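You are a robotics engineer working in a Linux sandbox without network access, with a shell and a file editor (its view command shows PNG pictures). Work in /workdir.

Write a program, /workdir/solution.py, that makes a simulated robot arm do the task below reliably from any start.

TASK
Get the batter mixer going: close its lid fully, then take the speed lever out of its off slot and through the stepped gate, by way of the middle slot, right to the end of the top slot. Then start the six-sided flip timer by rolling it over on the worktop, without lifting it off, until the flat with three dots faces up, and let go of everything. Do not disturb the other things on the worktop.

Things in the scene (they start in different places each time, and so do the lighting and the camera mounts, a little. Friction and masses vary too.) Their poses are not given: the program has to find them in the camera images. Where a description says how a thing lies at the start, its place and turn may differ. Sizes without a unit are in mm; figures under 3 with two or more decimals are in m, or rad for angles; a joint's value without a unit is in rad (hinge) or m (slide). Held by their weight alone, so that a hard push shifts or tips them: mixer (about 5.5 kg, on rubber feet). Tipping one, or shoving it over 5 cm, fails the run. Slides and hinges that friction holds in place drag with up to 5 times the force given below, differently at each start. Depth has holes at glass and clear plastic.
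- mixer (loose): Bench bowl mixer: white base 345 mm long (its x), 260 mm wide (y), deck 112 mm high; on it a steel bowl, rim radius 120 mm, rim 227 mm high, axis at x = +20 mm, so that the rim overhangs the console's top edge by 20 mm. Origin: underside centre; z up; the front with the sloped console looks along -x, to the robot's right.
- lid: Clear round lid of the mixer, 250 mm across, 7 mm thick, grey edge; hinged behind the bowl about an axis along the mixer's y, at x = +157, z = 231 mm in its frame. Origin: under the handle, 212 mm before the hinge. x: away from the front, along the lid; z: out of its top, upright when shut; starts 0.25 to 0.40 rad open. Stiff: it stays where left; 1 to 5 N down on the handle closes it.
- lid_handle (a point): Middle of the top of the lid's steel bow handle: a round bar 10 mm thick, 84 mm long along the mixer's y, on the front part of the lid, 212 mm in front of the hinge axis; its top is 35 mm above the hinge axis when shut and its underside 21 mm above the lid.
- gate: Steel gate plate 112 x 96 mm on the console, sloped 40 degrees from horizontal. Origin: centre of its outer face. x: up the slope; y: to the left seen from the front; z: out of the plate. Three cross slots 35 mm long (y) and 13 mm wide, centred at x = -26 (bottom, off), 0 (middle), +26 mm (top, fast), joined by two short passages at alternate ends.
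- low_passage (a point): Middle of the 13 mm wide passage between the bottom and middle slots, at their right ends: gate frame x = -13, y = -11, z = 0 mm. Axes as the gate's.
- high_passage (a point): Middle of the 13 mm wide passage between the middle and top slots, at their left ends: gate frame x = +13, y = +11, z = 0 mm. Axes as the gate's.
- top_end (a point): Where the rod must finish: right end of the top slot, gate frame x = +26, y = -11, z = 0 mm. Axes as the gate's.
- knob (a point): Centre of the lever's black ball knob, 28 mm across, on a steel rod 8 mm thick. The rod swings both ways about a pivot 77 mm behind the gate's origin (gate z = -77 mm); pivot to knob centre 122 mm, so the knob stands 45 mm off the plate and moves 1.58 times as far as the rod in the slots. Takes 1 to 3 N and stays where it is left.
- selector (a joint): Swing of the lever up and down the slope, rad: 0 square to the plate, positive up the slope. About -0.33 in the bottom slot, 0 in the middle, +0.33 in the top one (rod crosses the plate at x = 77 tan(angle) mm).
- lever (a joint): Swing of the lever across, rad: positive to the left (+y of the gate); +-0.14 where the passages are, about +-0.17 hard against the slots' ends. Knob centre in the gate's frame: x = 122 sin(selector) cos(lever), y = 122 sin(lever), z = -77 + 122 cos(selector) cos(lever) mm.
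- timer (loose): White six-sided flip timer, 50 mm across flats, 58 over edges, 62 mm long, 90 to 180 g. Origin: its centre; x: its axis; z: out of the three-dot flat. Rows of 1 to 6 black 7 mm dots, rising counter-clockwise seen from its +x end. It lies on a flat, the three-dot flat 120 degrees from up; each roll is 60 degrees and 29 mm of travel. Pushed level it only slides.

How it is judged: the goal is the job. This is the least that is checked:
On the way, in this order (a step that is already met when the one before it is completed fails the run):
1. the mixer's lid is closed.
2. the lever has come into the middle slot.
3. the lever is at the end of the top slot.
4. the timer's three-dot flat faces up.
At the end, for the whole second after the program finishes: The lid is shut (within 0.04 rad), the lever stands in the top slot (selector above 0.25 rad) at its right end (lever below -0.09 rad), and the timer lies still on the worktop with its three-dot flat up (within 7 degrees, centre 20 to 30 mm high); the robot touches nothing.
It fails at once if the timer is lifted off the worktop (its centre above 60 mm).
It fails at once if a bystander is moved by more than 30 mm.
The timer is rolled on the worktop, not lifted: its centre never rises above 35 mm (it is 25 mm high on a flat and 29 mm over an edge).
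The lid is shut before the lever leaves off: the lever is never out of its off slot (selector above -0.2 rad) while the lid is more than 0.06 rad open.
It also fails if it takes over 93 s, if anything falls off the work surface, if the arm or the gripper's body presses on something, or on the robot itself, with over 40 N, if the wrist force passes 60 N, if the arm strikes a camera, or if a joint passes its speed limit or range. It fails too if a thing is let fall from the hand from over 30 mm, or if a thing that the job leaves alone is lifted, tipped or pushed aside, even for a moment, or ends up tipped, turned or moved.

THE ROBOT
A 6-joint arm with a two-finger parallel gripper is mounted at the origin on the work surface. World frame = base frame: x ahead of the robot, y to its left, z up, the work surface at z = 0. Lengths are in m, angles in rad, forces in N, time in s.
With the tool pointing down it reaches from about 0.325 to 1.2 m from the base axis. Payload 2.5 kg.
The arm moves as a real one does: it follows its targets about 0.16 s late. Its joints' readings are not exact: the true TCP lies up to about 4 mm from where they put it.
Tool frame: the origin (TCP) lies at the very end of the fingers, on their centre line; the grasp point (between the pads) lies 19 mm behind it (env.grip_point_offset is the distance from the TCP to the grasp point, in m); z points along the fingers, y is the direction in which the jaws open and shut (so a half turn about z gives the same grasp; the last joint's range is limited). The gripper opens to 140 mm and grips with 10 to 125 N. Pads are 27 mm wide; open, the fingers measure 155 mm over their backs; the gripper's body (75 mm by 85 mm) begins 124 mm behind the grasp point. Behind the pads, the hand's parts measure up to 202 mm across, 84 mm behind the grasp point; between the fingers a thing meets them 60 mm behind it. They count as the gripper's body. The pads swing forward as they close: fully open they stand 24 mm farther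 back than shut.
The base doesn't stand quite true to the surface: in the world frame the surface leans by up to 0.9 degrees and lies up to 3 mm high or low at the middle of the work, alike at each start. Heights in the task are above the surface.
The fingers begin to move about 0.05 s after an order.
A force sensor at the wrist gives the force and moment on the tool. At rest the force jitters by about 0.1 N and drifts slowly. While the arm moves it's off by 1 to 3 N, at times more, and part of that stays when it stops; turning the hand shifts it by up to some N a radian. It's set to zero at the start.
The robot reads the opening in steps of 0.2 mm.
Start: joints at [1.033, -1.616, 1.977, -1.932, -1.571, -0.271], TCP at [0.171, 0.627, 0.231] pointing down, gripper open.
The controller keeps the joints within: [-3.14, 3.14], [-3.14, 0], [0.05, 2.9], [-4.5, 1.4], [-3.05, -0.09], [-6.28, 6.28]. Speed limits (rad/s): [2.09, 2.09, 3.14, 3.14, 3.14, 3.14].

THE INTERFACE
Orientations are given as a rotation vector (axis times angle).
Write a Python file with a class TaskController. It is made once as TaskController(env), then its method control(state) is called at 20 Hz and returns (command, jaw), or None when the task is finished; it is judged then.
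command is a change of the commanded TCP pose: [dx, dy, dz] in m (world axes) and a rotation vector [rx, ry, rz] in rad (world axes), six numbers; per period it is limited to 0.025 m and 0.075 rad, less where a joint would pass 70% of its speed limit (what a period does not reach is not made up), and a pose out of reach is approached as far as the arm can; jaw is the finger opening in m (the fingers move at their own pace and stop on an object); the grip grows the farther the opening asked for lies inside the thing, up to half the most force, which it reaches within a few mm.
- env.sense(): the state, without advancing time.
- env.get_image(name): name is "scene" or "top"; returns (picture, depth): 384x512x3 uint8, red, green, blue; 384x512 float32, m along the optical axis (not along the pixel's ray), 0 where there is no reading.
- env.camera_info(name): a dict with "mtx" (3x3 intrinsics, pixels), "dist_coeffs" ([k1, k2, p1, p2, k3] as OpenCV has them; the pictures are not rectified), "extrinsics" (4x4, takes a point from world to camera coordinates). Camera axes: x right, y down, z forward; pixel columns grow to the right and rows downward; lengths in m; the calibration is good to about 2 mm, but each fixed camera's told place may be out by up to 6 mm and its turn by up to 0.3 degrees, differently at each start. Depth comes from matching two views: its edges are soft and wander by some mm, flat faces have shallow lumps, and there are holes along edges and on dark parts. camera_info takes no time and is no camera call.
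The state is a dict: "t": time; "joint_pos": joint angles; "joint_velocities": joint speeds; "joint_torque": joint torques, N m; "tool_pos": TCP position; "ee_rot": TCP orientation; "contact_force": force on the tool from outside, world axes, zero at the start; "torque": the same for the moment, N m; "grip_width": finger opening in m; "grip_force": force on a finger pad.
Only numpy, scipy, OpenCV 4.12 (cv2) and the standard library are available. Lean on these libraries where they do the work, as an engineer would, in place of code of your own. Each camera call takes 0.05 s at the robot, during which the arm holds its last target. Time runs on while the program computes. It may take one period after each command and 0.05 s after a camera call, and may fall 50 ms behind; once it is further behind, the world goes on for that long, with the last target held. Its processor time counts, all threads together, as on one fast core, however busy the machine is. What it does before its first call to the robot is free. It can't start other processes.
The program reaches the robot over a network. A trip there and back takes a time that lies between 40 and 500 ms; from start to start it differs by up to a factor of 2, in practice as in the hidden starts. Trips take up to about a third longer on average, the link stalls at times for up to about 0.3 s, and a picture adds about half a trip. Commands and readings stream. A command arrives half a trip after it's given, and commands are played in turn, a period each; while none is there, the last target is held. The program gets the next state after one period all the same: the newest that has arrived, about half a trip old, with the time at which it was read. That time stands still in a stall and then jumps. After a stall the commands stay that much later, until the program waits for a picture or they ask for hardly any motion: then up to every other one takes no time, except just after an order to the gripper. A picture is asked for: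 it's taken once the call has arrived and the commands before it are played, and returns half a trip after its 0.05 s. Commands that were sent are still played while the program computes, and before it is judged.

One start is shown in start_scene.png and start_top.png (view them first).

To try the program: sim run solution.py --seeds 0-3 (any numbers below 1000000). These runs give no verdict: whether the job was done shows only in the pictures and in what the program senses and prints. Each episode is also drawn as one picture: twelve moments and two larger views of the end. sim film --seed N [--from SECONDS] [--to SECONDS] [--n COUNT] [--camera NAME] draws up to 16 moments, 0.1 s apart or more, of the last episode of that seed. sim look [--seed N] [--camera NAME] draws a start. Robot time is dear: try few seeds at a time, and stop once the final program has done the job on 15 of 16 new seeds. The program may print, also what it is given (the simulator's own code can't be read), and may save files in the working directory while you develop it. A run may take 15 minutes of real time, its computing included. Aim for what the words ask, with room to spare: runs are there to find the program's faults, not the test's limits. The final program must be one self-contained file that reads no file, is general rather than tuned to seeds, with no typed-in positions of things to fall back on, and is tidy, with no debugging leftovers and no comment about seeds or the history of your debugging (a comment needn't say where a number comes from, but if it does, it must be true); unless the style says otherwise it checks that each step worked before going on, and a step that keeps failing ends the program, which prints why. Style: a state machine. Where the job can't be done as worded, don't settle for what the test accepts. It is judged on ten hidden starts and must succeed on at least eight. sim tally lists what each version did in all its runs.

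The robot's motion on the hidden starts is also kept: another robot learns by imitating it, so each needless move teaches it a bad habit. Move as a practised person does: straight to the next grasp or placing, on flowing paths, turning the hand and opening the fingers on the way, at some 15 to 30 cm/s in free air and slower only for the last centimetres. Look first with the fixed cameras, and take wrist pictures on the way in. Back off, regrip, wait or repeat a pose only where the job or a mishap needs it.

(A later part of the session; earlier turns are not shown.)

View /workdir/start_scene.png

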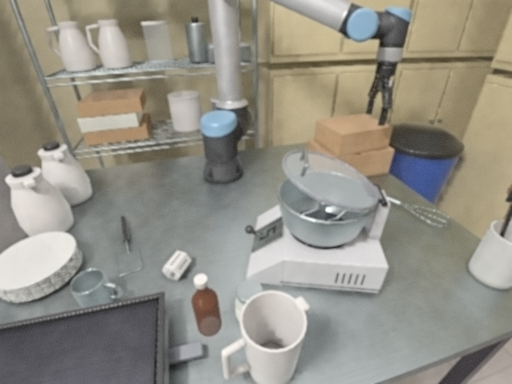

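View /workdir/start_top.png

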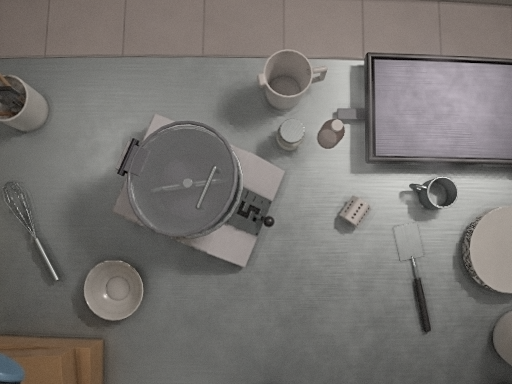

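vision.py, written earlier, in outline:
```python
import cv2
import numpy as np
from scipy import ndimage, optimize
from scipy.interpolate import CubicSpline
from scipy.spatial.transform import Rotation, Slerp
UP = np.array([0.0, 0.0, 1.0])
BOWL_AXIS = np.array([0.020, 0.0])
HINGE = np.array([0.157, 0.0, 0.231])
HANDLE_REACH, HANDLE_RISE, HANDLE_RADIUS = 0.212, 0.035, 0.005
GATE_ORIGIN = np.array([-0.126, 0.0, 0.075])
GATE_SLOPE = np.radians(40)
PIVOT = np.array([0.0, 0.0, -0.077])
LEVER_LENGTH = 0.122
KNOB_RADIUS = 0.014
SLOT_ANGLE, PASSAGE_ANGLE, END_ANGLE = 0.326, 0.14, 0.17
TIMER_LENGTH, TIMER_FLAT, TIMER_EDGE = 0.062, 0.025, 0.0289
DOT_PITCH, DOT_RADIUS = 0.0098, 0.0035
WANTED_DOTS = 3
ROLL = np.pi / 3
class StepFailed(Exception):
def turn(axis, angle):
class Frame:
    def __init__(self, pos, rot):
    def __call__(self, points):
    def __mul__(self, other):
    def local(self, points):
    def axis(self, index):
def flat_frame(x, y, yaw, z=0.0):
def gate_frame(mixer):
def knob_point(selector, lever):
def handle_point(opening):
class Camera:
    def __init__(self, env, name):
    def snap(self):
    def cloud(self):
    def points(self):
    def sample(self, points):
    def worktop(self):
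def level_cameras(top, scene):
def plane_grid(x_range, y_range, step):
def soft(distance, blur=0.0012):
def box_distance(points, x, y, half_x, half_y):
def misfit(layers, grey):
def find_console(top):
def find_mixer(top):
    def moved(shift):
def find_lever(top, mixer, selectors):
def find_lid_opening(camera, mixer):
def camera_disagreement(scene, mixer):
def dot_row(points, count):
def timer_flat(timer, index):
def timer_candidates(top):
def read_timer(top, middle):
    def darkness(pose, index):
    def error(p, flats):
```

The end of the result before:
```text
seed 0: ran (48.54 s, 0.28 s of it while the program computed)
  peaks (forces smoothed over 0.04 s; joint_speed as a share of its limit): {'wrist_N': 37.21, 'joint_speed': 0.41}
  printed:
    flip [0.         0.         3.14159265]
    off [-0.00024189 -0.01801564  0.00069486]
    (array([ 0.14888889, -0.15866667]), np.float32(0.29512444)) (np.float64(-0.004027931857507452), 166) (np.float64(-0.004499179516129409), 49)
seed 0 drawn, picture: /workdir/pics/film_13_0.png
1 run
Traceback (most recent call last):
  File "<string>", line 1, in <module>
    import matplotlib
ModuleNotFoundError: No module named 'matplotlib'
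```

View /workdir/pics/film_13_0.png

```bash
cd /workdir; cat > showlog.py <<'E'
import pickle,numpy as np
from vision import *
np.set_printoptions(precision=1,suppress=True,linewidth=200,sign=' ',floatmode='fixed')
log,info=pickle.load(open('log.pkl','rb'))
b=Frame(*info['b']);m=Frame(*info['m']);g=gate_frame(m);tm=Frame(*info['tm'])*flat_frame(0,0,np.pi/2)
last=None
for i,(tag,st,p,r,j) in enumerate(log):
    fr=m if tag.startswith('lid') else tm if tag in('grip2','down','upp','roll','rollhold','open2') else g
    if tag=='go' and i%12: continue
    if tag==last and i%2: continue
    last=tag
    c=fr.local(p)*1e3; q=fr.local(b.local(st['tool_pos']))*1e3
    print('%-9s %.2f'%(tag,st['t']),c,q-c,'F',fr.rot.inv().apply(st['contact_force']),'T',fr.rot.inv().apply(st['torque'])*10,'%.0f %.1f %.0f'%(j*1e3,st['grip_width']*1e3,st['grip_force']))
E
python3 showlog.py > l.txt; head -230 l.txt
```

```bash
cd /workdir; tail -n +231 l.txt
```

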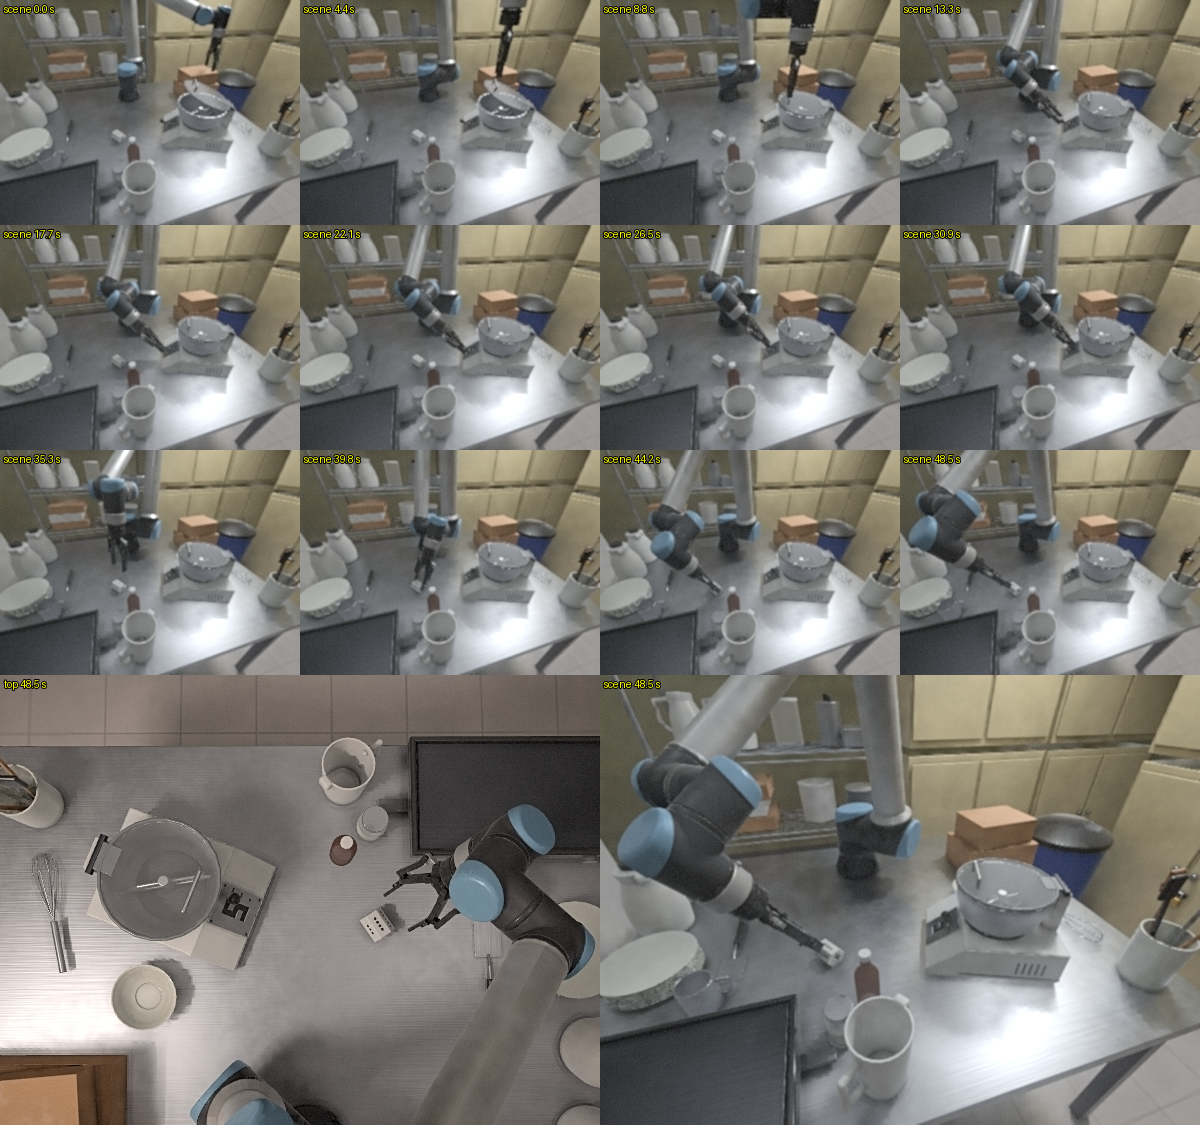

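```text
go        0.00 [304.2 515.0 -57.0] [-0.2  0.0 -0.2] F [ 0.0  0.0  0.0] T [-0.0 -0.0  0.0] 45 139.9 0
go        1.02 [332.8 515.0 -22.9] [-18.4  -0.0 -21.8] F [ 0.3 -0.6 -1.1] T [-0.1 -0.2 -0.0] 45 44.9 0
go        1.62 [ 383.5  484.7   53.4] [-19.0  28.0 -37.7] F [ 1.0  1.1 -0.4] T [ 0.8 -0.4 -0.8] 45 44.9 0
go        2.23 [ 372.4  359.5  106.0] [  9.9  61.5 -21.2] F [-0.0  0.8  0.5] T [ 0.3 -0.2 -0.1] 45 44.9 0
go        2.83 [ 339.0  219.9  139.5] [ 16.8  64.2 -14.5] F [ 0.4  0.4 -0.0] T [-0.1  0.0  0.1] 45 44.9 0
go        3.42 [ 304.0   93.7  164.1] [ 16.2  55.5 -10.5] F [-0.0  0.2  0.4] T [-0.3  0.3  0.3] 45 44.9 0
go        4.03 [ 272.2    5.1  172.6] [14.5 33.9 -0.9] F [ 0.2  0.3  0.3] T [-0.3  0.3  0.3] 45 44.9 0
go        4.63 [ 251.4    0.0  150.6] [ 4.0  0.2  4.8] F [-0.1 -0.1 -0.6] T [-0.1  0.2  0.1] 45 44.9 0
lid       5.13 [-24.8   0.0 349.1] [-5.4 -0.0  2.8] F [-0.1  0.1 -0.3] T [-0.3  0.2  0.0] 45 44.9 0
lid       5.22 [-27.0  -0.0 345.5] [-3.2  0.0  6.4] F [ 0.1  0.0 -0.3] T [-0.2  0.1 -0.0] 45 44.9 0
lid       5.33 [-29.2   0.0 341.8] [ 0.7 -0.1  9.3] F [ 0.5  0.0 -0.5] T [-0.2 -0.3  0.1] 45 44.9 0
lid       5.42 [-31.2  -0.0 338.0] [ 4.1 -0.0 10.0] F [ 0.2 -0.1 -0.1] T [-0.3 -0.3  0.0] 45 44.9 0
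lid       5.53 [-33.2   0.0 334.3] [ 5.2 -0.0 10.3] F [-0.1 -0.3  0.2] T [-0.3  0.1 -0.0] 45 44.9 0
lid       5.63 [-35.2  -0.0 330.4] [ 5.3 -0.0 10.2] F [ 0.3  0.4 -0.1] T [-0.2  0.1 -0.1] 45 44.9 0
lid       5.72 [-37.0  -0.0 326.6] [ 5.4 -0.1 10.7] F [-0.2 -0.7  2.1] T [-0.1  0.8 -0.1] 45 44.9 1
lid       5.83 [-38.8  -0.0 322.7] [ 5.2 -0.1 10.9] F [-1.0 -0.1  1.9] T [-0.3  4.0 -0.3] 45 44.9 1
lid       5.92 [-40.5  -0.0 318.7] [ 4.9 -0.1 11.0] F [-1.7 -0.5  2.7] T [-0.8  6.9 -0.4] 45 44.9 1
lid       6.03 [-42.1   0.0 314.8] [ 4.6 -0.2 11.1] F [-2.1  0.1  2.9] T [-1.1  9.5 -0.7] 45 44.9 1
lid       6.12 [-43.6   0.0 310.8] [ 4.4 -0.2 11.2] F [-2.9 -0.3  2.7] T [-1.7 11.0 -0.7] 45 44.9 1
lid       6.22 [-45.1  -0.0 306.8] [ 4.2 -0.2 11.3] F [-3.3 -0.5  2.4] T [-2.2 10.0 -0.6] 45 44.9 1
lid       6.33 [-46.5  -0.0 302.7] [ 3.9 -0.2 11.4] F [-2.3 -0.3  2.8] T [-2.3  8.6 -0.6] 45 44.9 1
lid       6.42 [-47.8  -0.0 298.6] [ 3.7 -0.2 11.5] F [-2.3 -0.1  2.0] T [-2.5  8.1 -0.6] 45 44.9 1
lid       6.53 [-49.0  -0.0 294.5] [ 3.5 -0.2 11.5] F [-2.6 -0.7  1.8] T [-2.9  8.1 -0.6] 45 44.9 1
lid       6.62 [-50.1   0.0 290.4] [ 3.3 -0.2 11.6] F [-2.1 -0.4  2.2] T [-3.0  8.1 -0.5] 45 44.9 1
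lid       6.72 [-51.1   0.0 286.2] [ 3.1 -0.2 11.7] F [-1.5 -1.1  1.9] T [-3.0  7.0 -0.5] 45 44.9 1
lid       6.83 [-52.1  -0.0 282.1] [ 2.9 -0.2 11.7] F [-1.6 -1.1  1.7] T [-2.9  6.9 -0.5] 45 44.9 1
lidcreep  6.92 [-52.6  -0.0 279.7] [ 2.2 -0.2 10.0] F [-1.5 -0.3  2.0] T [-2.8  6.6 -0.5] 45 44.9 1
lidcreep  7.03 [-52.6  -0.0 279.1] [ 1.2 -0.2  6.4] F [-2.0 -1.0  1.2] T [-2.9  6.6 -0.3] 45 44.9 1
lidcreep  7.12 [-52.6  -0.0 278.5] [ 0.4 -0.1  3.5] F [-1.2 -0.6  1.6] T [-3.5  5.2 -0.3] 45 44.9 1
lidcreep  7.22 [-52.6  -0.0 277.9] [ 0.1 -0.1  2.3] F [-1.1 -0.7  1.2] T [-2.5  5.5 -0.4] 45 44.9 1
lidcreep  7.32 [-52.6  -0.0 277.3] [-0.0 -0.1  2.0] F [-1.5 -0.8  1.1] T [-2.0  5.8 -0.4] 45 44.9 1
lidcreep  7.42 [-52.6  -0.0 276.7] [-0.1 -0.1  1.8] F [-1.6 -0.4  1.0] T [-1.6  6.0 -0.3] 45 44.9 1
lidcreep  7.53 [-52.6  -0.0 276.1] [-0.1 -0.1  1.8] F [-1.2 -0.7  1.3] T [-1.3  5.8 -0.5] 45 44.9 1
lidcreep  7.62 [-52.6  -0.0 275.5] [-0.1 -0.1  1.8] F [-0.9 -0.5  0.9] T [-1.2  5.3 -0.5] 45 44.9 1
lidcreep  7.72 [-52.6  -0.0 274.9] [-0.1 -0.1  1.8] F [-1.1 -0.3  1.0] T [-1.2  5.7 -0.5] 45 44.9 1
lidcreep  7.83 [-52.6  -0.0 274.3] [-0.1 -0.1  1.8] F [-1.0 -0.4  1.1] T [-1.1  5.3 -0.4] 45 44.9 1
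lidcreep  7.92 [-52.6  -0.0 273.7] [-0.1 -0.1  1.8] F [-1.0 -0.4  1.3] T [-1.1  5.7 -0.4] 45 44.9 1
lidcreep  8.03 [-52.6  -0.0 273.1] [-0.1 -0.1  1.8] F [-1.4 -0.4  1.3] T [-0.8  5.8 -0.4] 45 44.9 1
lidcreep  8.12 [-52.6  -0.0 272.5] [-0.1 -0.1  1.8] F [-1.0 -0.2  1.5] T [-0.9  5.1 -0.4] 45 44.9 1
lidcreep  8.22 [-52.6  -0.0 271.9] [-0.1 -0.1  1.8] F [-1.3 -0.1  1.7] T [-0.7  5.2 -0.3] 45 44.9 1
lidcreep  8.33 [-52.6  -0.0 271.3] [-0.1 -0.1  1.7] F [-1.9 -0.4  1.8] T [-0.6  5.7 -0.3] 45 44.9 1
lidcreep  8.43 [-52.6  -0.0 270.7] [-0.1 -0.1  1.8] F [-1.6 -0.1  1.6] T [-0.6  5.4 -0.3] 45 44.9 1
lidcreep  8.53 [-52.6  -0.0 270.1] [-0.1 -0.1  1.8] F [-1.3 -0.0  1.4] T [-0.6  5.2 -0.4] 45 44.9 1
lidcreep  8.62 [-52.6  -0.0 269.5] [-0.1 -0.1  1.8] F [-1.6 -0.3  1.1] T [-0.6  5.3 -0.4] 45 44.9 1
lidcreep  8.72 [-52.6  -0.0 268.9] [-0.1 -0.1  1.8] F [-1.3 -0.3  1.4] T [-0.7  5.6 -0.5] 45 44.9 1
lidcreep  8.82 [-52.6  -0.0 268.3] [-0.1 -0.1  1.8] F [-1.1  0.1  1.0] T [-0.7  5.2 -0.3] 45 44.9 1
lidcreep  8.93 [-52.6  -0.0 267.7] [-0.1 -0.1  1.8] F [-1.3 -0.1  1.5] T [-0.7  5.3 -0.3] 45 44.9 1
lidcreep  9.03 [-52.6  -0.0 267.1] [-0.1 -0.1  1.8] F [-1.8 -0.1  1.4] T [-0.7  5.4 -0.3] 45 44.9 1
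lidcreep  9.12 [-52.6  -0.0 266.5] [-0.1 -0.1  1.8] F [-1.6  0.0  1.5] T [-0.6  5.5 -0.4] 45 44.9 1
lidcreep  9.22 [-52.6  -0.0 265.9] [-0.1 -0.1  1.8] F [-1.8 -0.0  1.3] T [-0.5  5.7 -0.4] 45 44.9 1
lidcreep  9.32 [-52.6  -0.0 265.3] [-0.1 -0.1  1.8] F [-1.1 -0.1  1.5] T [-0.6  4.9 -0.3] 45 44.9 1
lidcreep  9.43 [-52.6  -0.0 264.7] [-0.1 -0.1  1.8] F [-1.4 -0.1  1.3] T [-0.6  5.4 -0.3] 45 44.9 1
lidcreep  9.53 [-52.6  -0.0 264.1] [-0.1 -0.1  1.8] F [-1.3 -0.4  1.0] T [-0.7  5.4 -0.4] 45 44.9 1
lidcreep  9.62 [-52.6  -0.0 263.5] [-0.1 -0.1  1.8] F [-1.3 -0.4  1.5] T [-0.7  5.5 -0.3] 45 44.9 1
lidcreep  9.73 [-52.6  -0.0 262.9] [-0.1 -0.1  1.7] F [-1.6 -0.3  1.1] T [-0.7  5.2 -0.4] 45 44.9 1
lidcreep  9.82 [-52.6  -0.0 262.3] [-0.0 -0.2  1.9] F [-2.7  0.4  5.3] T [ 1.6  9.3 -0.7] 45 44.9 3
lidcreep  9.93 [-52.6  -0.0 261.7] [ 0.0 -0.3  2.2] F [-4.4  2.7 10.9] T [ 7.3 15.4 -1.0] 45 44.9 5
lidhold   9.97 [-52.6  -0.0 261.7] [ 0.0 -0.4  2.1] F [-5.4  3.6 13.5] T [10.8 18.4 -1.1] 45 44.9 7
lidhold   10.03 [-52.6  -0.0 261.7] [ 0.1 -0.4  2.0] F [-6.2  4.9 16.0] T [15.2 22.1 -1.0] 45 44.9 8
lidhold   10.12 [-52.6  -0.0 261.7] [ 0.1 -0.6  1.8] F [-7.7  7.1 22.0] T [23.6 29.0 -1.2] 45 44.9 11
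lidhold   10.22 [-52.6  -0.0 261.7] [ 0.1 -0.6  1.8] F [-8.7  8.1 24.4] T [27.3 32.2 -1.2] 45 44.9 12
lidhold   10.32 [-52.6  -0.0 261.7] [ 0.1 -0.6  1.8] F [-9.0  8.4 25.0] T [28.4 33.2 -1.2] 45 44.9 12
lidhold   10.43 [-52.6  -0.0 261.7] [ 0.1 -0.6  1.7] F [-9.1  8.2 25.1] T [28.8 33.3 -1.1] 45 44.9 12
go        10.62 [ 178.6    0.0   98.6] [-1.1 -0.6 -1.6] F [  9.2   8.5  25.2] T [ 21.4  33.6 -19.7] 60 44.9 12
go        11.22 [ 163.5    0.0  140.1] [ 18.4  -0.1 -20.5] F [ 1.0 -0.1 -0.4] T [-0.3  0.4  0.1] 60 60.1 0
go        11.82 [  94.1    0.2  188.3] [ 35.0   0.1 -21.3] F [ 0.4  0.4  1.2] T [-0.3  7.6  0.2] 60 60.1 0
go        12.43 [ -3.7   6.3 142.6] [42.0 -3.9 42.1] F [ 0.3  0.2  1.8] T [-0.4 16.2 -0.1] 60 60.1 0
go        13.03 [-40.2  10.6  45.3] [ 6.8 -1.4 40.5] F [-0.3 -0.4  1.7] T [  0.2  16.6   0.0] 60 60.1 0
go        13.62 [-39.4  10.6  20.8] [-0.1  0.1  2.3] F [ 0.0 -0.3  0.8] T [-0.2 16.1  0.1] 60 60.1 0
grip      13.97 [-39.4  10.6  20.8] [-0.0  0.0  0.0] F [ 0.8  0.1  1.5] T [  0.0  15.9   0.1] 60 60.1 0
grip      14.03 [-39.4  10.6  20.8] [ 0.0  0.0  0.0] F [ 0.8 -0.1  1.2] T [-0.0 15.8  0.0] 58 60.1 0
grip      14.12 [-39.4  10.6  20.8] [ 0.0  0.0  0.0] F [ 0.8 -0.0  1.2] T [-0.1 16.0  0.1] 54 60.1 0
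grip      14.22 [-39.4  10.6  20.8] [ 0.0  0.0 -0.0] F [ 0.9 -0.0  1.1] T [-0.0 16.0  0.1] 50 56.4 0
grip      14.32 [-39.4  10.6  20.8] [ 0.0  0.0  0.0] F [ 0.9 -0.1  1.1] T [-0.0 15.9  0.1] 46 52.4 0
grip      14.43 [-39.4  10.6  20.8] [ 0.0  0.0  0.0] F [ 0.8 -0.0  1.2] T [-0.0 15.9  0.0] 42 48.4 0
grip      14.53 [-39.4  10.6  20.8] [ 0.0  0.0 -0.0] F [ 0.8  0.1  1.4] T [  0.0  15.9   0.1] 38 44.3 0
grip      14.62 [-39.4  10.6  20.8] [ 0.0  0.0  0.0] F [ 0.6 -0.1  1.3] T [-0.0 16.0  0.0] 34 40.3 0
grip      14.72 [-39.4  10.6  20.8] [ 0.0  0.0 -0.0] F [ 0.8  0.0  1.3] T [-0.0 15.9 -0.1] 30 36.4 0
grip      14.82 [-39.4  10.6  20.8] [ 0.0  0.0  0.0] F [ 0.9 -0.0  1.3] T [-0.0 15.9  0.1] 26 32.4 0
grip      14.93 [-39.4  10.6  20.8] [ 0.0 -0.0  0.0] F [ 0.1 -2.1  1.9] T [-6.8 17.2 -0.2] 26 28.3 1
grip      15.02 [-39.4  10.6  20.8] [ 0.0 -0.3  0.2] F [ 0.1 -2.2  2.2] T [-8.0 17.5 -0.4] 26 26.4 13
grip      15.12 [-39.4  10.6  20.8] [ 0.0 -0.3  0.2] F [ 0.3 -2.2  2.2] T [-8.1 17.6 -0.5] 26 26.4 13
grip      15.22 [-39.4  10.6  20.8] [ 0.0 -0.3  0.2] F [ 0.4 -2.1  2.3] T [-8.0 17.5 -0.5] 26 26.4 13
grip      15.32 [-39.4  10.6  20.8] [ 0.0 -0.3  0.2] F [ 0.3 -2.3  2.1] T [-8.1 17.6 -0.4] 26 26.4 13
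grip      15.43 [-39.4  10.6  20.8] [ 0.1 -0.3  0.2] F [ 0.3 -2.2  2.1] T [-7.9 17.6 -0.3] 26 26.4 13
grip      15.53 [-39.4  10.6  20.8] [ 0.0 -0.3  0.2] F [ 0.1 -2.2  2.1] T [-8.0 17.6 -0.5] 26 26.4 13
grip      15.62 [-39.4  10.6  20.8] [ 0.1 -0.3  0.2] F [ 0.3 -2.3  2.0] T [-8.1 17.6 -0.4] 26 26.4 13
grip      15.72 [-39.4  10.6  20.8] [ 0.0 -0.3  0.2] F [ 0.2 -2.3  2.2] T [-8.1 17.7 -0.4] 26 26.4 13
grip      15.82 [-39.4  10.6  20.8] [ 0.1 -0.3  0.2] F [ 0.1 -2.3  2.1] T [-8.0 17.5 -0.4] 26 26.4 13
right     15.88 [-39.4  10.0  20.8] [ 0.0  0.3  0.2] F [ 0.2 -2.4  2.1] T [-8.1 17.5 -0.4] 26 26.4 13
right     15.93 [-39.4   9.4  20.8] [ 0.0  0.9  0.2] F [ 0.2 -2.3  2.0] T [-8.1 17.6 -0.3] 26 26.4 13
right     16.02 [-39.4   8.2  20.8] [ 0.1  2.0  0.2] F [ 0.1 -2.2  2.6] T [-7.2 17.7 -0.4] 26 26.4 13
right     16.12 [-39.4   7.0  20.8] [ 0.0  2.8  0.2] F [-0.4 -0.1  4.4] T [  0.2  19.2   0.1] 26 26.4 14
right     16.23 [-39.4   5.8  20.8] [-0.1  3.1  0.1] F [-1.2  3.0  8.4] T [ 12.6  21.4   0.9] 26 26.4 14
right     16.32 [-39.4   4.6  20.8] [-0.2  3.4  0.0] F [-2.2  7.3 13.3] T [ 26.9  24.2   1.9] 26 26.4 14
right     16.40 [-39.4   3.4  20.8] [-0.3  3.8 -0.0] F [-3.3  9.0 16.3] T [ 33.2  25.9   2.5] 26 26.4 14
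right     16.52 [-39.4   2.2  20.8] [-0.3  3.6 -0.0] F [-2.4  8.3 14.8] T [ 32.4  24.7   2.4] 26 26.4 14
right     16.62 [-39.4   1.0  20.8] [-0.2  3.7 -0.1] F [-1.8  8.0 12.5] T [ 29.8  22.6   2.2] 26 26.4 14
right     16.73 [-39.4  -0.2  20.8] [-0.3  3.8 -0.1] F [-0.8  7.2 10.3] T [ 27.2  19.5   1.8] 26 26.4 14
right     16.82 [-39.4  -1.4  20.8] [-0.2  3.9 -0.1] F [-1.5  8.0 12.5] T [ 32.1  21.8   2.5] 26 26.4 14
right     16.93 [-39.4  -2.6  20.8] [-0.2  4.0 -0.2] F [-1.2  7.3 10.7] T [ 30.7  20.2   2.2] 26 26.4 14
right     17.02 [-39.4  -3.8  20.8] [-0.2  4.0 -0.2] F [-0.0  7.5  8.2] T [ 28.8  17.4   2.0] 26 26.4 14
right     17.12 [-39.4  -5.0  20.8] [-0.2  4.1 -0.2] F [-0.9  8.1 11.4] T [ 31.1  20.4   2.4] 26 26.4 14
right     17.23 [-39.4  -6.2  20.8] [-0.2  3.9 -0.2] F [ 0.0  7.1  7.6] T [ 28.0  16.9   2.0] 26 26.4 14
right     17.32 [-39.4  -7.4  20.8] [-0.2  4.1 -0.2] F [-0.8  8.1  9.1] T [ 31.8  18.5   2.3] 26 26.4 14
right     17.43 [-39.4  -8.6  20.8] [-0.2  4.0 -0.2] F [-1.5  7.8 11.0] T [ 31.4  20.2   2.3] 26 26.4 14
right     17.52 [-39.4  -9.8  20.8] [-0.2  4.1 -0.2] F [-0.7  7.8  7.7] T [ 30.2  17.6   2.3] 26 26.4 14
right     17.63 [-39.4 -11.0  20.8] [-0.2  3.9 -0.2] F [-1.0  7.8  8.9] T [ 30.1  18.9   2.2] 26 26.4 14
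right     17.73 [-39.4 -12.2  20.8] [-0.2  3.9 -0.2] F [-1.2  7.9 10.5] T [ 29.4  20.2   2.1] 26 26.4 14
right     17.82 [-39.4 -13.4  20.8] [-0.2  4.0 -0.1] F [-0.8  7.9 10.6] T [ 30.6  19.8   2.3] 26 26.4 14
right     17.93 [-39.4 -14.6  20.8] [-0.2  4.1 -0.2] F [ 0.2  7.6  7.6] T [ 29.1  17.2   2.3] 26 26.4 14
right     18.02 [-39.4 -15.8  20.8] [-0.2  4.0 -0.2] F [ 0.2  7.0  8.2] T [ 29.2  17.3   2.0] 26 26.4 14
right     18.12 [-39.4 -17.0  20.8] [-0.2  4.0 -0.2] F [ 0.0  7.0  8.5] T [ 28.3  17.6   2.0] 26 26.4 14
right     18.23 [-39.4 -18.2  20.8] [-0.2  3.9 -0.2] F [-0.9  7.0  9.1] T [ 27.9  18.1   2.1] 26 26.4 14
right     18.32 [-39.4 -19.4  20.8] [-0.2  4.0 -0.2] F [-0.5  6.8  9.1] T [ 27.5  18.3   2.0] 26 26.4 14
right     18.38 [-39.4 -20.6  20.8] [-0.2  4.6 -0.2] F [ 0.0  7.2  8.5] T [ 29.2  17.4   2.2] 26 26.4 14
right     18.52 [-39.4 -21.8  20.8] [-0.2  4.0 -0.2] F [ 0.2  6.7  8.4] T [ 27.7  17.1   1.9] 26 26.4 14
right     18.62 [-39.4 -23.0  20.8] [-0.2  4.4 -0.2] F [ 0.1  7.3  7.6] T [ 28.4  16.8   2.1] 26 26.4 14
right     18.73 [-39.4 -24.2  20.8] [-0.2  4.4 -0.2] F [ 0.3  7.3  6.9] T [ 28.0  16.3   2.0] 26 26.4 14
right     18.82 [-39.4 -25.4  20.8] [-0.2  4.6 -0.2] F [ 0.4  6.8  6.7] T [ 26.2  16.4   1.9] 26 26.4 14
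right     18.93 [-39.4 -26.6  20.8] [-0.1  4.6 -0.3] F [ 0.3  6.1  6.6] T [ 25.8  16.1   1.7] 26 26.4 14
right     19.02 [-39.4 -27.8  20.8] [-0.2  4.8 -0.4] F [  0.0  11.1   9.4] T [ 43.1  15.8   2.6] 26 26.4 14
right     19.12 [-39.4 -29.0  20.8] [-0.3  5.2 -0.5] F [-0.0 18.2 17.1] T [ 67.0  15.7   3.7] 26 26.4 15
right     19.23 [-39.4 -30.2  20.8] [-0.3  5.4 -0.6] F [  1.6  17.0  12.1] T [ 61.5  12.4   3.4] 26 26.4 15
right     19.32 [-39.4 -31.4  20.8] [-0.3  5.5 -0.7] F [  2.1  17.4  10.4] T [ 62.5   8.6   3.4] 26 26.4 15
right     19.43 [-39.4 -32.6  20.8] [-0.3  5.6 -0.8] F [  2.4  16.8   8.2] T [ 60.5   8.3   3.2] 26 26.4 15
right     19.52 [-39.4 -33.8  20.8] [-0.2  5.7 -0.8] F [  3.0  16.4   7.9] T [ 59.4   7.2   3.1] 26 26.4 14
right     19.62 [-39.4 -35.0  20.8] [-0.3  5.7 -0.9] F [  3.7  16.3   5.7] T [ 58.3   6.7   3.2] 26 26.4 14
right     19.73 [-39.4 -36.2  20.8] [-0.2  5.8 -0.9] F [  3.8  16.4   5.8] T [ 57.8   5.9   3.1] 26 26.4 14
right     19.82 [-39.4 -37.4  20.8] [-0.2  5.8 -0.9] F [  3.4  16.3   5.4] T [ 57.3   5.6   3.1] 26 26.4 14
right     19.93 [-39.4 -38.6  20.8] [-0.2  5.8 -0.9] F [  3.6  15.8   4.2] T [ 56.6   5.8   3.1] 26 26.4 14
righthold 20.02 [-39.4 -39.2  20.8] [-0.2  5.2 -1.0] F [  3.9  15.9   3.7] T [ 56.5   5.1   3.1] 26 26.4 14
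righthold 20.13 [-39.4 -39.2  20.8] [-0.2  3.9 -1.0] F [  4.1  15.9   3.5] T [ 56.5   4.4   3.0] 26 26.4 14
righthold 20.23 [-39.4 -39.2  20.8] [-0.2  2.9 -1.0] F [  3.8  15.9   3.2] T [ 55.8   4.3   3.1] 26 26.4 14
righthold 20.32 [-39.4 -39.2  20.8] [-0.2  2.1 -1.0] F [  3.9  15.4   3.3] T [ 55.5   4.4   2.9] 26 26.4 14
righthold 20.43 [-39.4 -39.2  20.8] [-0.2  1.9 -1.0] F [  3.5  16.4   4.3] T [ 59.2   4.3   3.3] 26 26.4 14
righthold 20.52 [-39.4 -39.2  20.8] [-0.2  1.9 -1.0] F [  3.8  16.7   4.8] T [ 60.4   4.3   3.3] 26 26.4 14
back      20.57 [-39.4 -38.6  20.8] [-0.2  1.3 -1.0] F [  3.6  16.8   4.8] T [ 60.6   4.3   3.3] 26 26.4 14
back      20.62 [-39.4 -38.0  20.8] [-0.2  0.7 -1.0] F [  3.8  17.0   4.7] T [ 60.9   4.3   3.2] 26 26.4 14
back      20.73 [-39.4 -36.8  20.8] [-0.2 -0.5 -1.0] F [  3.7  16.6   4.4] T [ 59.7   4.3   3.2] 26 26.4 14
back      20.83 [-39.4 -35.6  20.8] [-0.2 -1.4 -0.9] F [  3.3  12.3   2.2] T [ 44.2   6.9   2.4] 26 26.4 14
up1       20.93 [-39.4 -35.0  20.8] [-0.1 -1.4 -0.7] F [ 2.3  7.7 -2.0] T [ 26.5   9.3   1.5] 26 26.4 13
up1       21.02 [-37.4 -35.0  21.5] [-2.0 -0.7 -1.2] F [ 2.9  2.8 -4.6] T [ 9.5  9.8  0.5] 26 26.4 13
up1       21.12 [-35.4 -35.0  22.1] [-3.9 -0.1 -1.6] F [ 2.5 -0.1 -5.7] T [-0.5 10.7 -0.1] 26 26.4 13
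up1       21.23 [-33.4 -35.0  22.7] [-5.1  0.3 -2.0] F [ 1.3 -1.4 -7.6] T [-3.8 15.7 -0.1] 26 26.4 13
up1       21.32 [-31.4 -35.0  23.3] [-5.5  0.4 -2.0] F [ 1.2 -1.1 -8.4] T [-4.7 15.7 -0.2] 26 26.4 13
up1       21.42 [-29.4 -35.0  23.8] [-5.9  0.5 -2.0] F [ 1.6 -1.4 -8.9] T [-5.0 16.1 -0.3] 26 26.4 13
up1       21.53 [-27.4 -35.0  24.3] [-5.6  0.5 -1.8] F [ 0.9 -0.8 -9.3] T [-4.7 17.1 -0.1] 26 26.4 13
up1       21.63 [-25.4 -35.0  24.7] [-5.7  0.6 -1.8] F [ 0.4 -1.3 -9.8] T [-4.6 17.8 -0.0] 26 26.4 13
up1       21.73 [-23.4 -35.0  25.2] [-5.9  0.6 -1.7] F [ 0.7 -1.1 -9.6] T [-4.3 18.4 -0.0] 26 26.4 13
up1       21.82 [-21.3 -35.0  25.6] [-6.0  0.6 -1.7] F [ 0.4 -1.1 -9.1] T [-2.7 19.4  0.0] 26 26.4 13
up1       21.93 [-19.3 -35.0  25.9] [-6.0  0.6 -1.6] F [ 0.4 -0.5 -7.8] T [-1.8 20.6  0.1] 26 26.4 13
up1       22.02 [-17.2 -35.0  26.2] [-6.2  0.6 -1.5] F [-0.3 -0.5 -8.6] T [-1.9 21.1  0.1] 26 26.4 13
up1       22.12 [-15.2 -35.0  26.5] [-6.1  0.6 -1.3] F [-0.7 -0.4 -7.7] T [-0.9 22.0  0.3] 26 26.4 13
up1       22.15 [-13.1 -35.0  26.8] [-7.6  0.6 -1.5] F [-0.8 -0.2 -7.0] T [-1.1 22.3  0.2] 26 26.4 13
up1       22.15 [-11.0 -35.0  27.0] [-9.7  0.6 -1.7] F [-0.8 -0.2 -7.0] T [-1.1 22.3  0.2] 26 26.4 13
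up1       22.43 [ -9.0 -35.0  27.2] [-7.0  0.6 -1.1] F [-0.6  0.0 -6.4] T [  0.6  23.4   0.2] 26 26.4 13
up1       22.52 [ -6.9 -35.0  27.3] [-8.1  0.6 -1.1] F [-1.3  0.2 -5.6] T [  1.1  24.3   0.2] 26 26.4 13
up1       22.62 [ -4.8 -35.0  27.4] [-8.6  0.6 -1.0] F [-1.8  0.4 -5.6] T [  1.3  24.6   0.4] 26 26.4 13
up1       22.72 [ -2.8 -35.0  27.5] [-8.9  0.6 -0.9] F [-1.8  0.3 -5.3] T [  1.8  25.0   0.4] 26 26.4 13
up1       22.82 [ -0.7 -35.0  27.5] [-8.8  0.6 -0.8] F [-1.1  1.0 -5.3] T [  2.7  25.2   0.3] 26 26.4 13
up1       22.93 [  0.4 -35.0  27.5] [-7.8  0.6 -0.6] F [-1.6  1.1 -4.1] T [  3.3  25.8   0.3] 26 26.4 13
up1       23.02 [  0.4 -35.0  27.5] [-5.7  0.6 -0.5] F [-2.2  1.3 -3.5] T [  4.1  26.1   0.4] 26 26.4 13
up1       23.12 [  0.4 -35.0  27.5] [-3.7  0.6 -0.4] F [-1.9  1.6 -3.0] T [  4.9  26.3   0.4] 26 26.4 13
up1       23.23 [  0.4 -35.0  27.5] [-1.7  0.6 -0.4] F [-1.6  2.4 -3.2] T [  5.9  26.2   0.5] 26 26.4 13
left      23.32 [  0.4 -35.0  27.5] [-0.8  0.6 -0.4] F [-1.9  1.9 -3.0] T [  6.1  26.1   0.5] 26 26.4 13
left      23.43 [  0.4 -33.3  27.7] [-0.5 -1.2 -0.6] F [-1.9  1.8 -2.8] T [  6.0  26.4   0.5] 26 26.4 13
left      23.52 [  0.4 -31.6  28.0] [-0.4 -2.8 -0.8] F [-1.9  1.3 -3.3] T [  4.3  26.4   0.4] 26 26.4 13
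left      23.62 [  0.4 -29.8  28.1] [-0.3 -3.7 -0.7] F [-2.3 -1.6 -4.3] T [-4.9 26.2 -0.3] 26 26.4 13
left      23.73 [  0.4 -28.1  28.3] [-0.2 -4.3 -0.6] F [-2.0 -4.6 -5.0] T [-16.6  25.8  -0.9] 26 26.4 13
left      23.81 [  0.4 -26.3  28.4] [-0.1 -4.8 -0.5] F [-1.7 -5.6 -5.2] T [-19.8  25.8  -1.0] 26 26.4 13
left      23.93 [  0.4 -24.6  28.5] [-0.1 -4.8 -0.2] F [-1.9 -6.4 -3.2] T [-22.7  25.3  -1.1] 26 26.4 13
left      24.02 [  0.4 -22.8  28.6] [-0.0 -5.1 -0.0] F [-1.7 -6.9 -1.6] T [-25.7  25.0  -1.3] 26 26.4 13
left      24.06 [  0.4 -21.1  28.7] [ 0.0 -6.3  0.0] F [-2.2 -7.2 -0.7] T [-26.1  24.9  -1.3] 26 26.4 13
left      24.06 [  0.4 -19.3  28.7] [ 0.0 -8.1 -0.0] F [-2.2 -7.2 -0.7] T [-26.1  24.9  -1.3] 26 26.4 13
left      24.32 [  0.4 -17.6  28.7] [ 0.1 -6.6  0.5] F [-1.5 -7.9  4.4] T [-28.5  23.7  -1.4] 26 26.4 14
left      24.43 [  0.4 -15.8  28.7] [ 0.2 -8.0  0.6] F [-1.6 -8.4  4.1] T [-30.1  23.7  -1.5] 26 26.4 14
left      24.50 [  0.4 -14.1  28.6] [ 0.2 -9.1  0.7] F [-1.7 -8.0  4.3] T [-28.9  23.4  -1.4] 26 26.4 13
left      24.62 [  0.4 -12.3  28.6] [ 0.2 -9.1  0.8] F [-1.2 -8.7  6.1] T [-32.3  23.2  -1.5] 26 26.4 14
left      24.73 [  0.4 -10.6  28.5] [ 0.2 -9.2  1.0] F [-1.6 -7.6  7.4] T [-32.1  22.9  -1.3] 26 26.4 14
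left      24.82 [ 0.4 -8.8 28.4] [ 0.3 -9.3  1.2] F [-1.7 -8.4  7.3] T [-32.1  22.7  -1.2] 26 26.4 14
left      24.93 [ 0.4 -7.1 28.2] [ 0.3 -9.3  1.3] F [-1.5 -8.0  8.1] T [-31.2  22.3  -1.2] 26 26.4 14
left      25.02 [ 0.4 -5.3 28.0] [ 0.3 -9.4  1.5] F [-1.9 -8.4  8.5] T [-30.6  22.4  -1.0] 26 26.4 14
left      25.12 [ 0.4 -3.6 27.9] [ 0.3 -9.5  1.7] F [-1.8 -7.8  8.9] T [-29.6  22.2  -1.2] 26 26.4 14
left      25.23 [ 0.4 -1.9 27.6] [ 0.3 -9.4  1.7] F [-1.7 -8.4 10.1] T [-31.5  22.1  -1.1] 26 26.4 14
left      25.32 [ 0.4 -1.0 27.5] [ 0.3 -8.5  1.7] F [-1.1 -7.5 11.3] T [-30.4  21.4  -1.2] 26 26.4 14
left      25.42 [ 0.4 -1.0 27.5] [ 0.3 -6.9  1.6] F [-1.0 -8.5 10.8] T [-31.7  21.5  -1.2] 26 26.4 14
left      25.52 [ 0.4 -1.0 27.5] [ 0.3 -5.1  1.4] F [-1.3 -8.0 12.6] T [-30.9  21.3  -1.2] 26 26.4 14
left      25.62 [ 0.4 -1.0 27.5] [ 0.3 -3.3  1.2] F [-1.5 -7.2  9.5] T [-28.0  21.8  -0.9] 26 26.4 14
up2       25.73 [ 0.4 -1.0 27.5] [ 0.3 -2.1  1.0] F [-1.1 -6.9  9.9] T [-27.9  21.5  -1.0] 26 26.4 14
up2       25.78 [ 2.4 -1.0 27.5] [-1.7 -1.7  0.9] F [-0.8 -7.5 10.2] T [-29.0  21.5  -1.0] 26 26.4 14
up2       25.78 [ 4.4 -1.0 27.4] [-3.7 -1.7  1.0] F [-0.8 -7.5 10.2] T [-29.0  21.5  -1.0] 26 26.4 14
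up2       26.03 [ 6.4 -1.0 27.4] [-5.8 -1.5  1.1] F [-1.0 -7.8 10.2] T [-30.1  21.6  -1.1] 26 26.4 14
up2       26.12 [ 8.4 -1.0 27.2] [-7.4 -1.4  1.1] F [-1.4 -8.0  9.9] T [-29.9  22.1  -0.9] 26 26.4 14
up2       26.23 [10.4 -1.0 27.1] [-8.0 -1.4  1.3] F [-1.7 -7.5  9.4] T [-29.6  22.0  -0.7] 26 26.4 14
up2       26.32 [12.4 -1.0 26.9] [-8.2 -1.4  1.4] F [-1.8 -7.2  9.2] T [-29.0  21.9  -0.7] 26 26.4 14
up2       26.43 [14.5 -1.0 26.7] [-8.4 -1.2  1.4] F [-3.0 -6.3  9.0] T [-23.7  26.2  -0.5] 26 26.4 14
up2       26.53 [16.5 -1.0 26.4] [-8.5 -0.9  1.4] F [-5.3 -2.5 10.2] T [-10.7  34.9   0.2] 26 26.4 14
up2       26.62 [18.5 -1.0 26.1] [-8.8 -0.5  1.4] F [-5.6  3.1 12.0] T [  9.5  34.7   1.5] 26 26.4 14
up2       26.72 [20.5 -1.0 25.8] [-9.0 -0.2  1.3] F [-4.1  5.6 14.5] T [ 18.9  30.3   1.8] 26 26.4 14
up2       26.82 [22.4 -1.0 25.5] [-8.9 -0.0  1.4] F [-3.4  6.4 14.7] T [ 22.2  27.8   1.9] 26 26.4 14
up2       26.92 [24.4 -1.0 25.1] [-8.9  0.0  1.5] F [-3.3  6.6 12.7] T [ 22.7  27.7   1.5] 26 26.4 14
up2       26.92 [26.4 -1.0 24.7] [-10.9   0.0   1.9] F [-3.3  6.6 12.7] T [ 22.7  27.7   1.5] 26 26.4 14
up2       27.12 [28.4 -1.0 24.2] [-8.7  0.1  1.7] F [-3.3  6.9 11.6] T [ 24.7  27.6   1.4] 26 26.4 14
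up2       27.23 [30.3 -1.0 23.7] [-8.7  0.2  1.8] F [-2.6  7.1 11.1] T [ 24.4  27.0   1.3] 26 26.4 14
up2       27.32 [32.3 -1.0 23.2] [-8.8  0.2  1.9] F [-2.6  6.7 10.1] T [ 24.3  27.0   1.3] 26 26.4 14
up2       27.43 [34.2 -1.0 22.7] [-8.7  0.3  2.0] F [-2.4  6.9 10.8] T [ 24.8  26.9   1.2] 26 26.4 14
up2       27.52 [36.2 -1.0 22.1] [-8.8  0.3  2.2] F [-2.1  6.6  9.3] T [ 23.2  25.1   1.1] 26 26.4 14
up2       27.62 [38.1 -1.0 21.5] [-8.6  0.2  2.3] F [-0.7  4.2  6.3] T [ 14.2  20.2   0.6] 26 26.4 14
up2       27.73 [39.0 -1.0 21.1] [-7.4  0.1  2.1] F [-0.8  2.1  3.9] T [  7.2  19.9   0.5] 26 26.4 14
up2       27.82 [39.0 -1.0 21.1] [-5.6  0.0  1.7] F [-1.4 -0.3  2.2] T [-1.0 23.0 -0.1] 26 26.4 14
up2       27.93 [39.0 -1.0 21.1] [-3.7 -0.0  1.2] F [-2.0 -0.6  2.4] T [-2.1 24.4 -0.1] 26 26.4 14
up2       28.02 [39.0 -1.0 21.1] [-1.8 -0.1  0.6] F [-1.3 -0.8  2.5] T [-1.5 23.8  0.0] 26 26.4 14
right2    28.12 [39.0 -1.0 21.1] [-0.8 -0.0  0.2] F [-1.3 -0.3  2.7] T [-1.3 23.7 -0.1] 26 26.4 14
right2    28.23 [39.1 -2.6 21.4] [-0.4  1.6 -0.1] F [-1.6 -0.3  2.6] T [-1.1 23.8 -0.0] 26 26.4 14
right2    28.32 [39.2 -4.2 21.5] [-0.3  3.2 -0.3] F [-1.5 -0.2  2.9] T [-0.3 23.5 -0.0] 26 26.4 14
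right2    28.42 [39.2 -5.8 21.7] [-0.3  4.3 -0.5] F [-1.1  2.0  3.7] T [  6.7  22.7   0.1] 26 26.4 14
right2    28.42 [39.3 -7.5 21.8] [-0.4  5.9 -0.6] F [-1.1  2.0  3.7] T [  6.7  22.7   0.1] 26 26.4 14
right2    28.42 [39.3 -9.1 22.0] [-0.4  7.5 -0.8] F [-1.1  2.0  3.7] T [  6.7  22.7   0.1] 26 26.4 14
right2    28.73 [ 39.4 -10.7  22.1] [-0.4  6.4 -0.7] F [ 0.5  6.4  6.2] T [ 24.8  17.5   0.5] 26 26.4 14
right2    28.82 [ 39.4 -12.3  22.2] [-0.4  7.6 -0.8] F [ 0.1  7.5  6.1] T [ 27.1  17.5   0.5] 26 26.4 14
right2    28.93 [ 39.4 -13.9  22.2] [-0.4  8.2 -0.7] F [-0.2  6.5  4.2] T [ 25.2  19.4   0.4] 26 26.4 14
right2    29.02 [ 39.4 -15.6  22.3] [-0.3  8.4 -0.7] F [ 0.9  7.5  5.2] T [ 28.8  16.8   0.4] 26 26.4 14
right2    29.12 [ 39.4 -17.2  22.3] [-0.3  8.5 -0.6] F [ 1.0  7.4  6.8] T [ 29.0  14.7   0.5] 26 26.4 14
right2    29.23 [ 39.4 -18.8  22.3] [-0.3  8.6 -0.5] F [-0.0  7.7  4.7] T [ 28.9  15.7   0.4] 26 26.4 14
right2    29.32 [ 39.4 -20.5  22.3] [-0.2  8.5 -0.4] F [ 1.4  7.1  6.8] T [ 28.4  13.0   0.3] 26 26.4 14
right2    29.43 [ 39.4 -22.1  22.2] [-0.1  8.3 -0.3] F [ 1.7  7.4  6.7] T [ 29.7  12.3   0.2] 26 26.4 14
right2    29.52 [ 39.4 -23.7  22.2] [-0.0  8.4 -0.1] F [ 2.0  7.9  6.0] T [ 29.0  11.4   0.2] 26 26.4 14
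right2    29.62 [ 39.4 -25.3  22.1] [-0.0  8.6 -0.1] F [ 1.8  7.5  5.2] T [ 28.3  11.4   0.3] 26 26.4 14
right2    29.73 [ 39.3 -27.0  22.0] [ 0.0  8.4  0.0] F [ 2.2  7.5  5.9] T [ 29.3  10.4   0.1] 26 26.4 14
```

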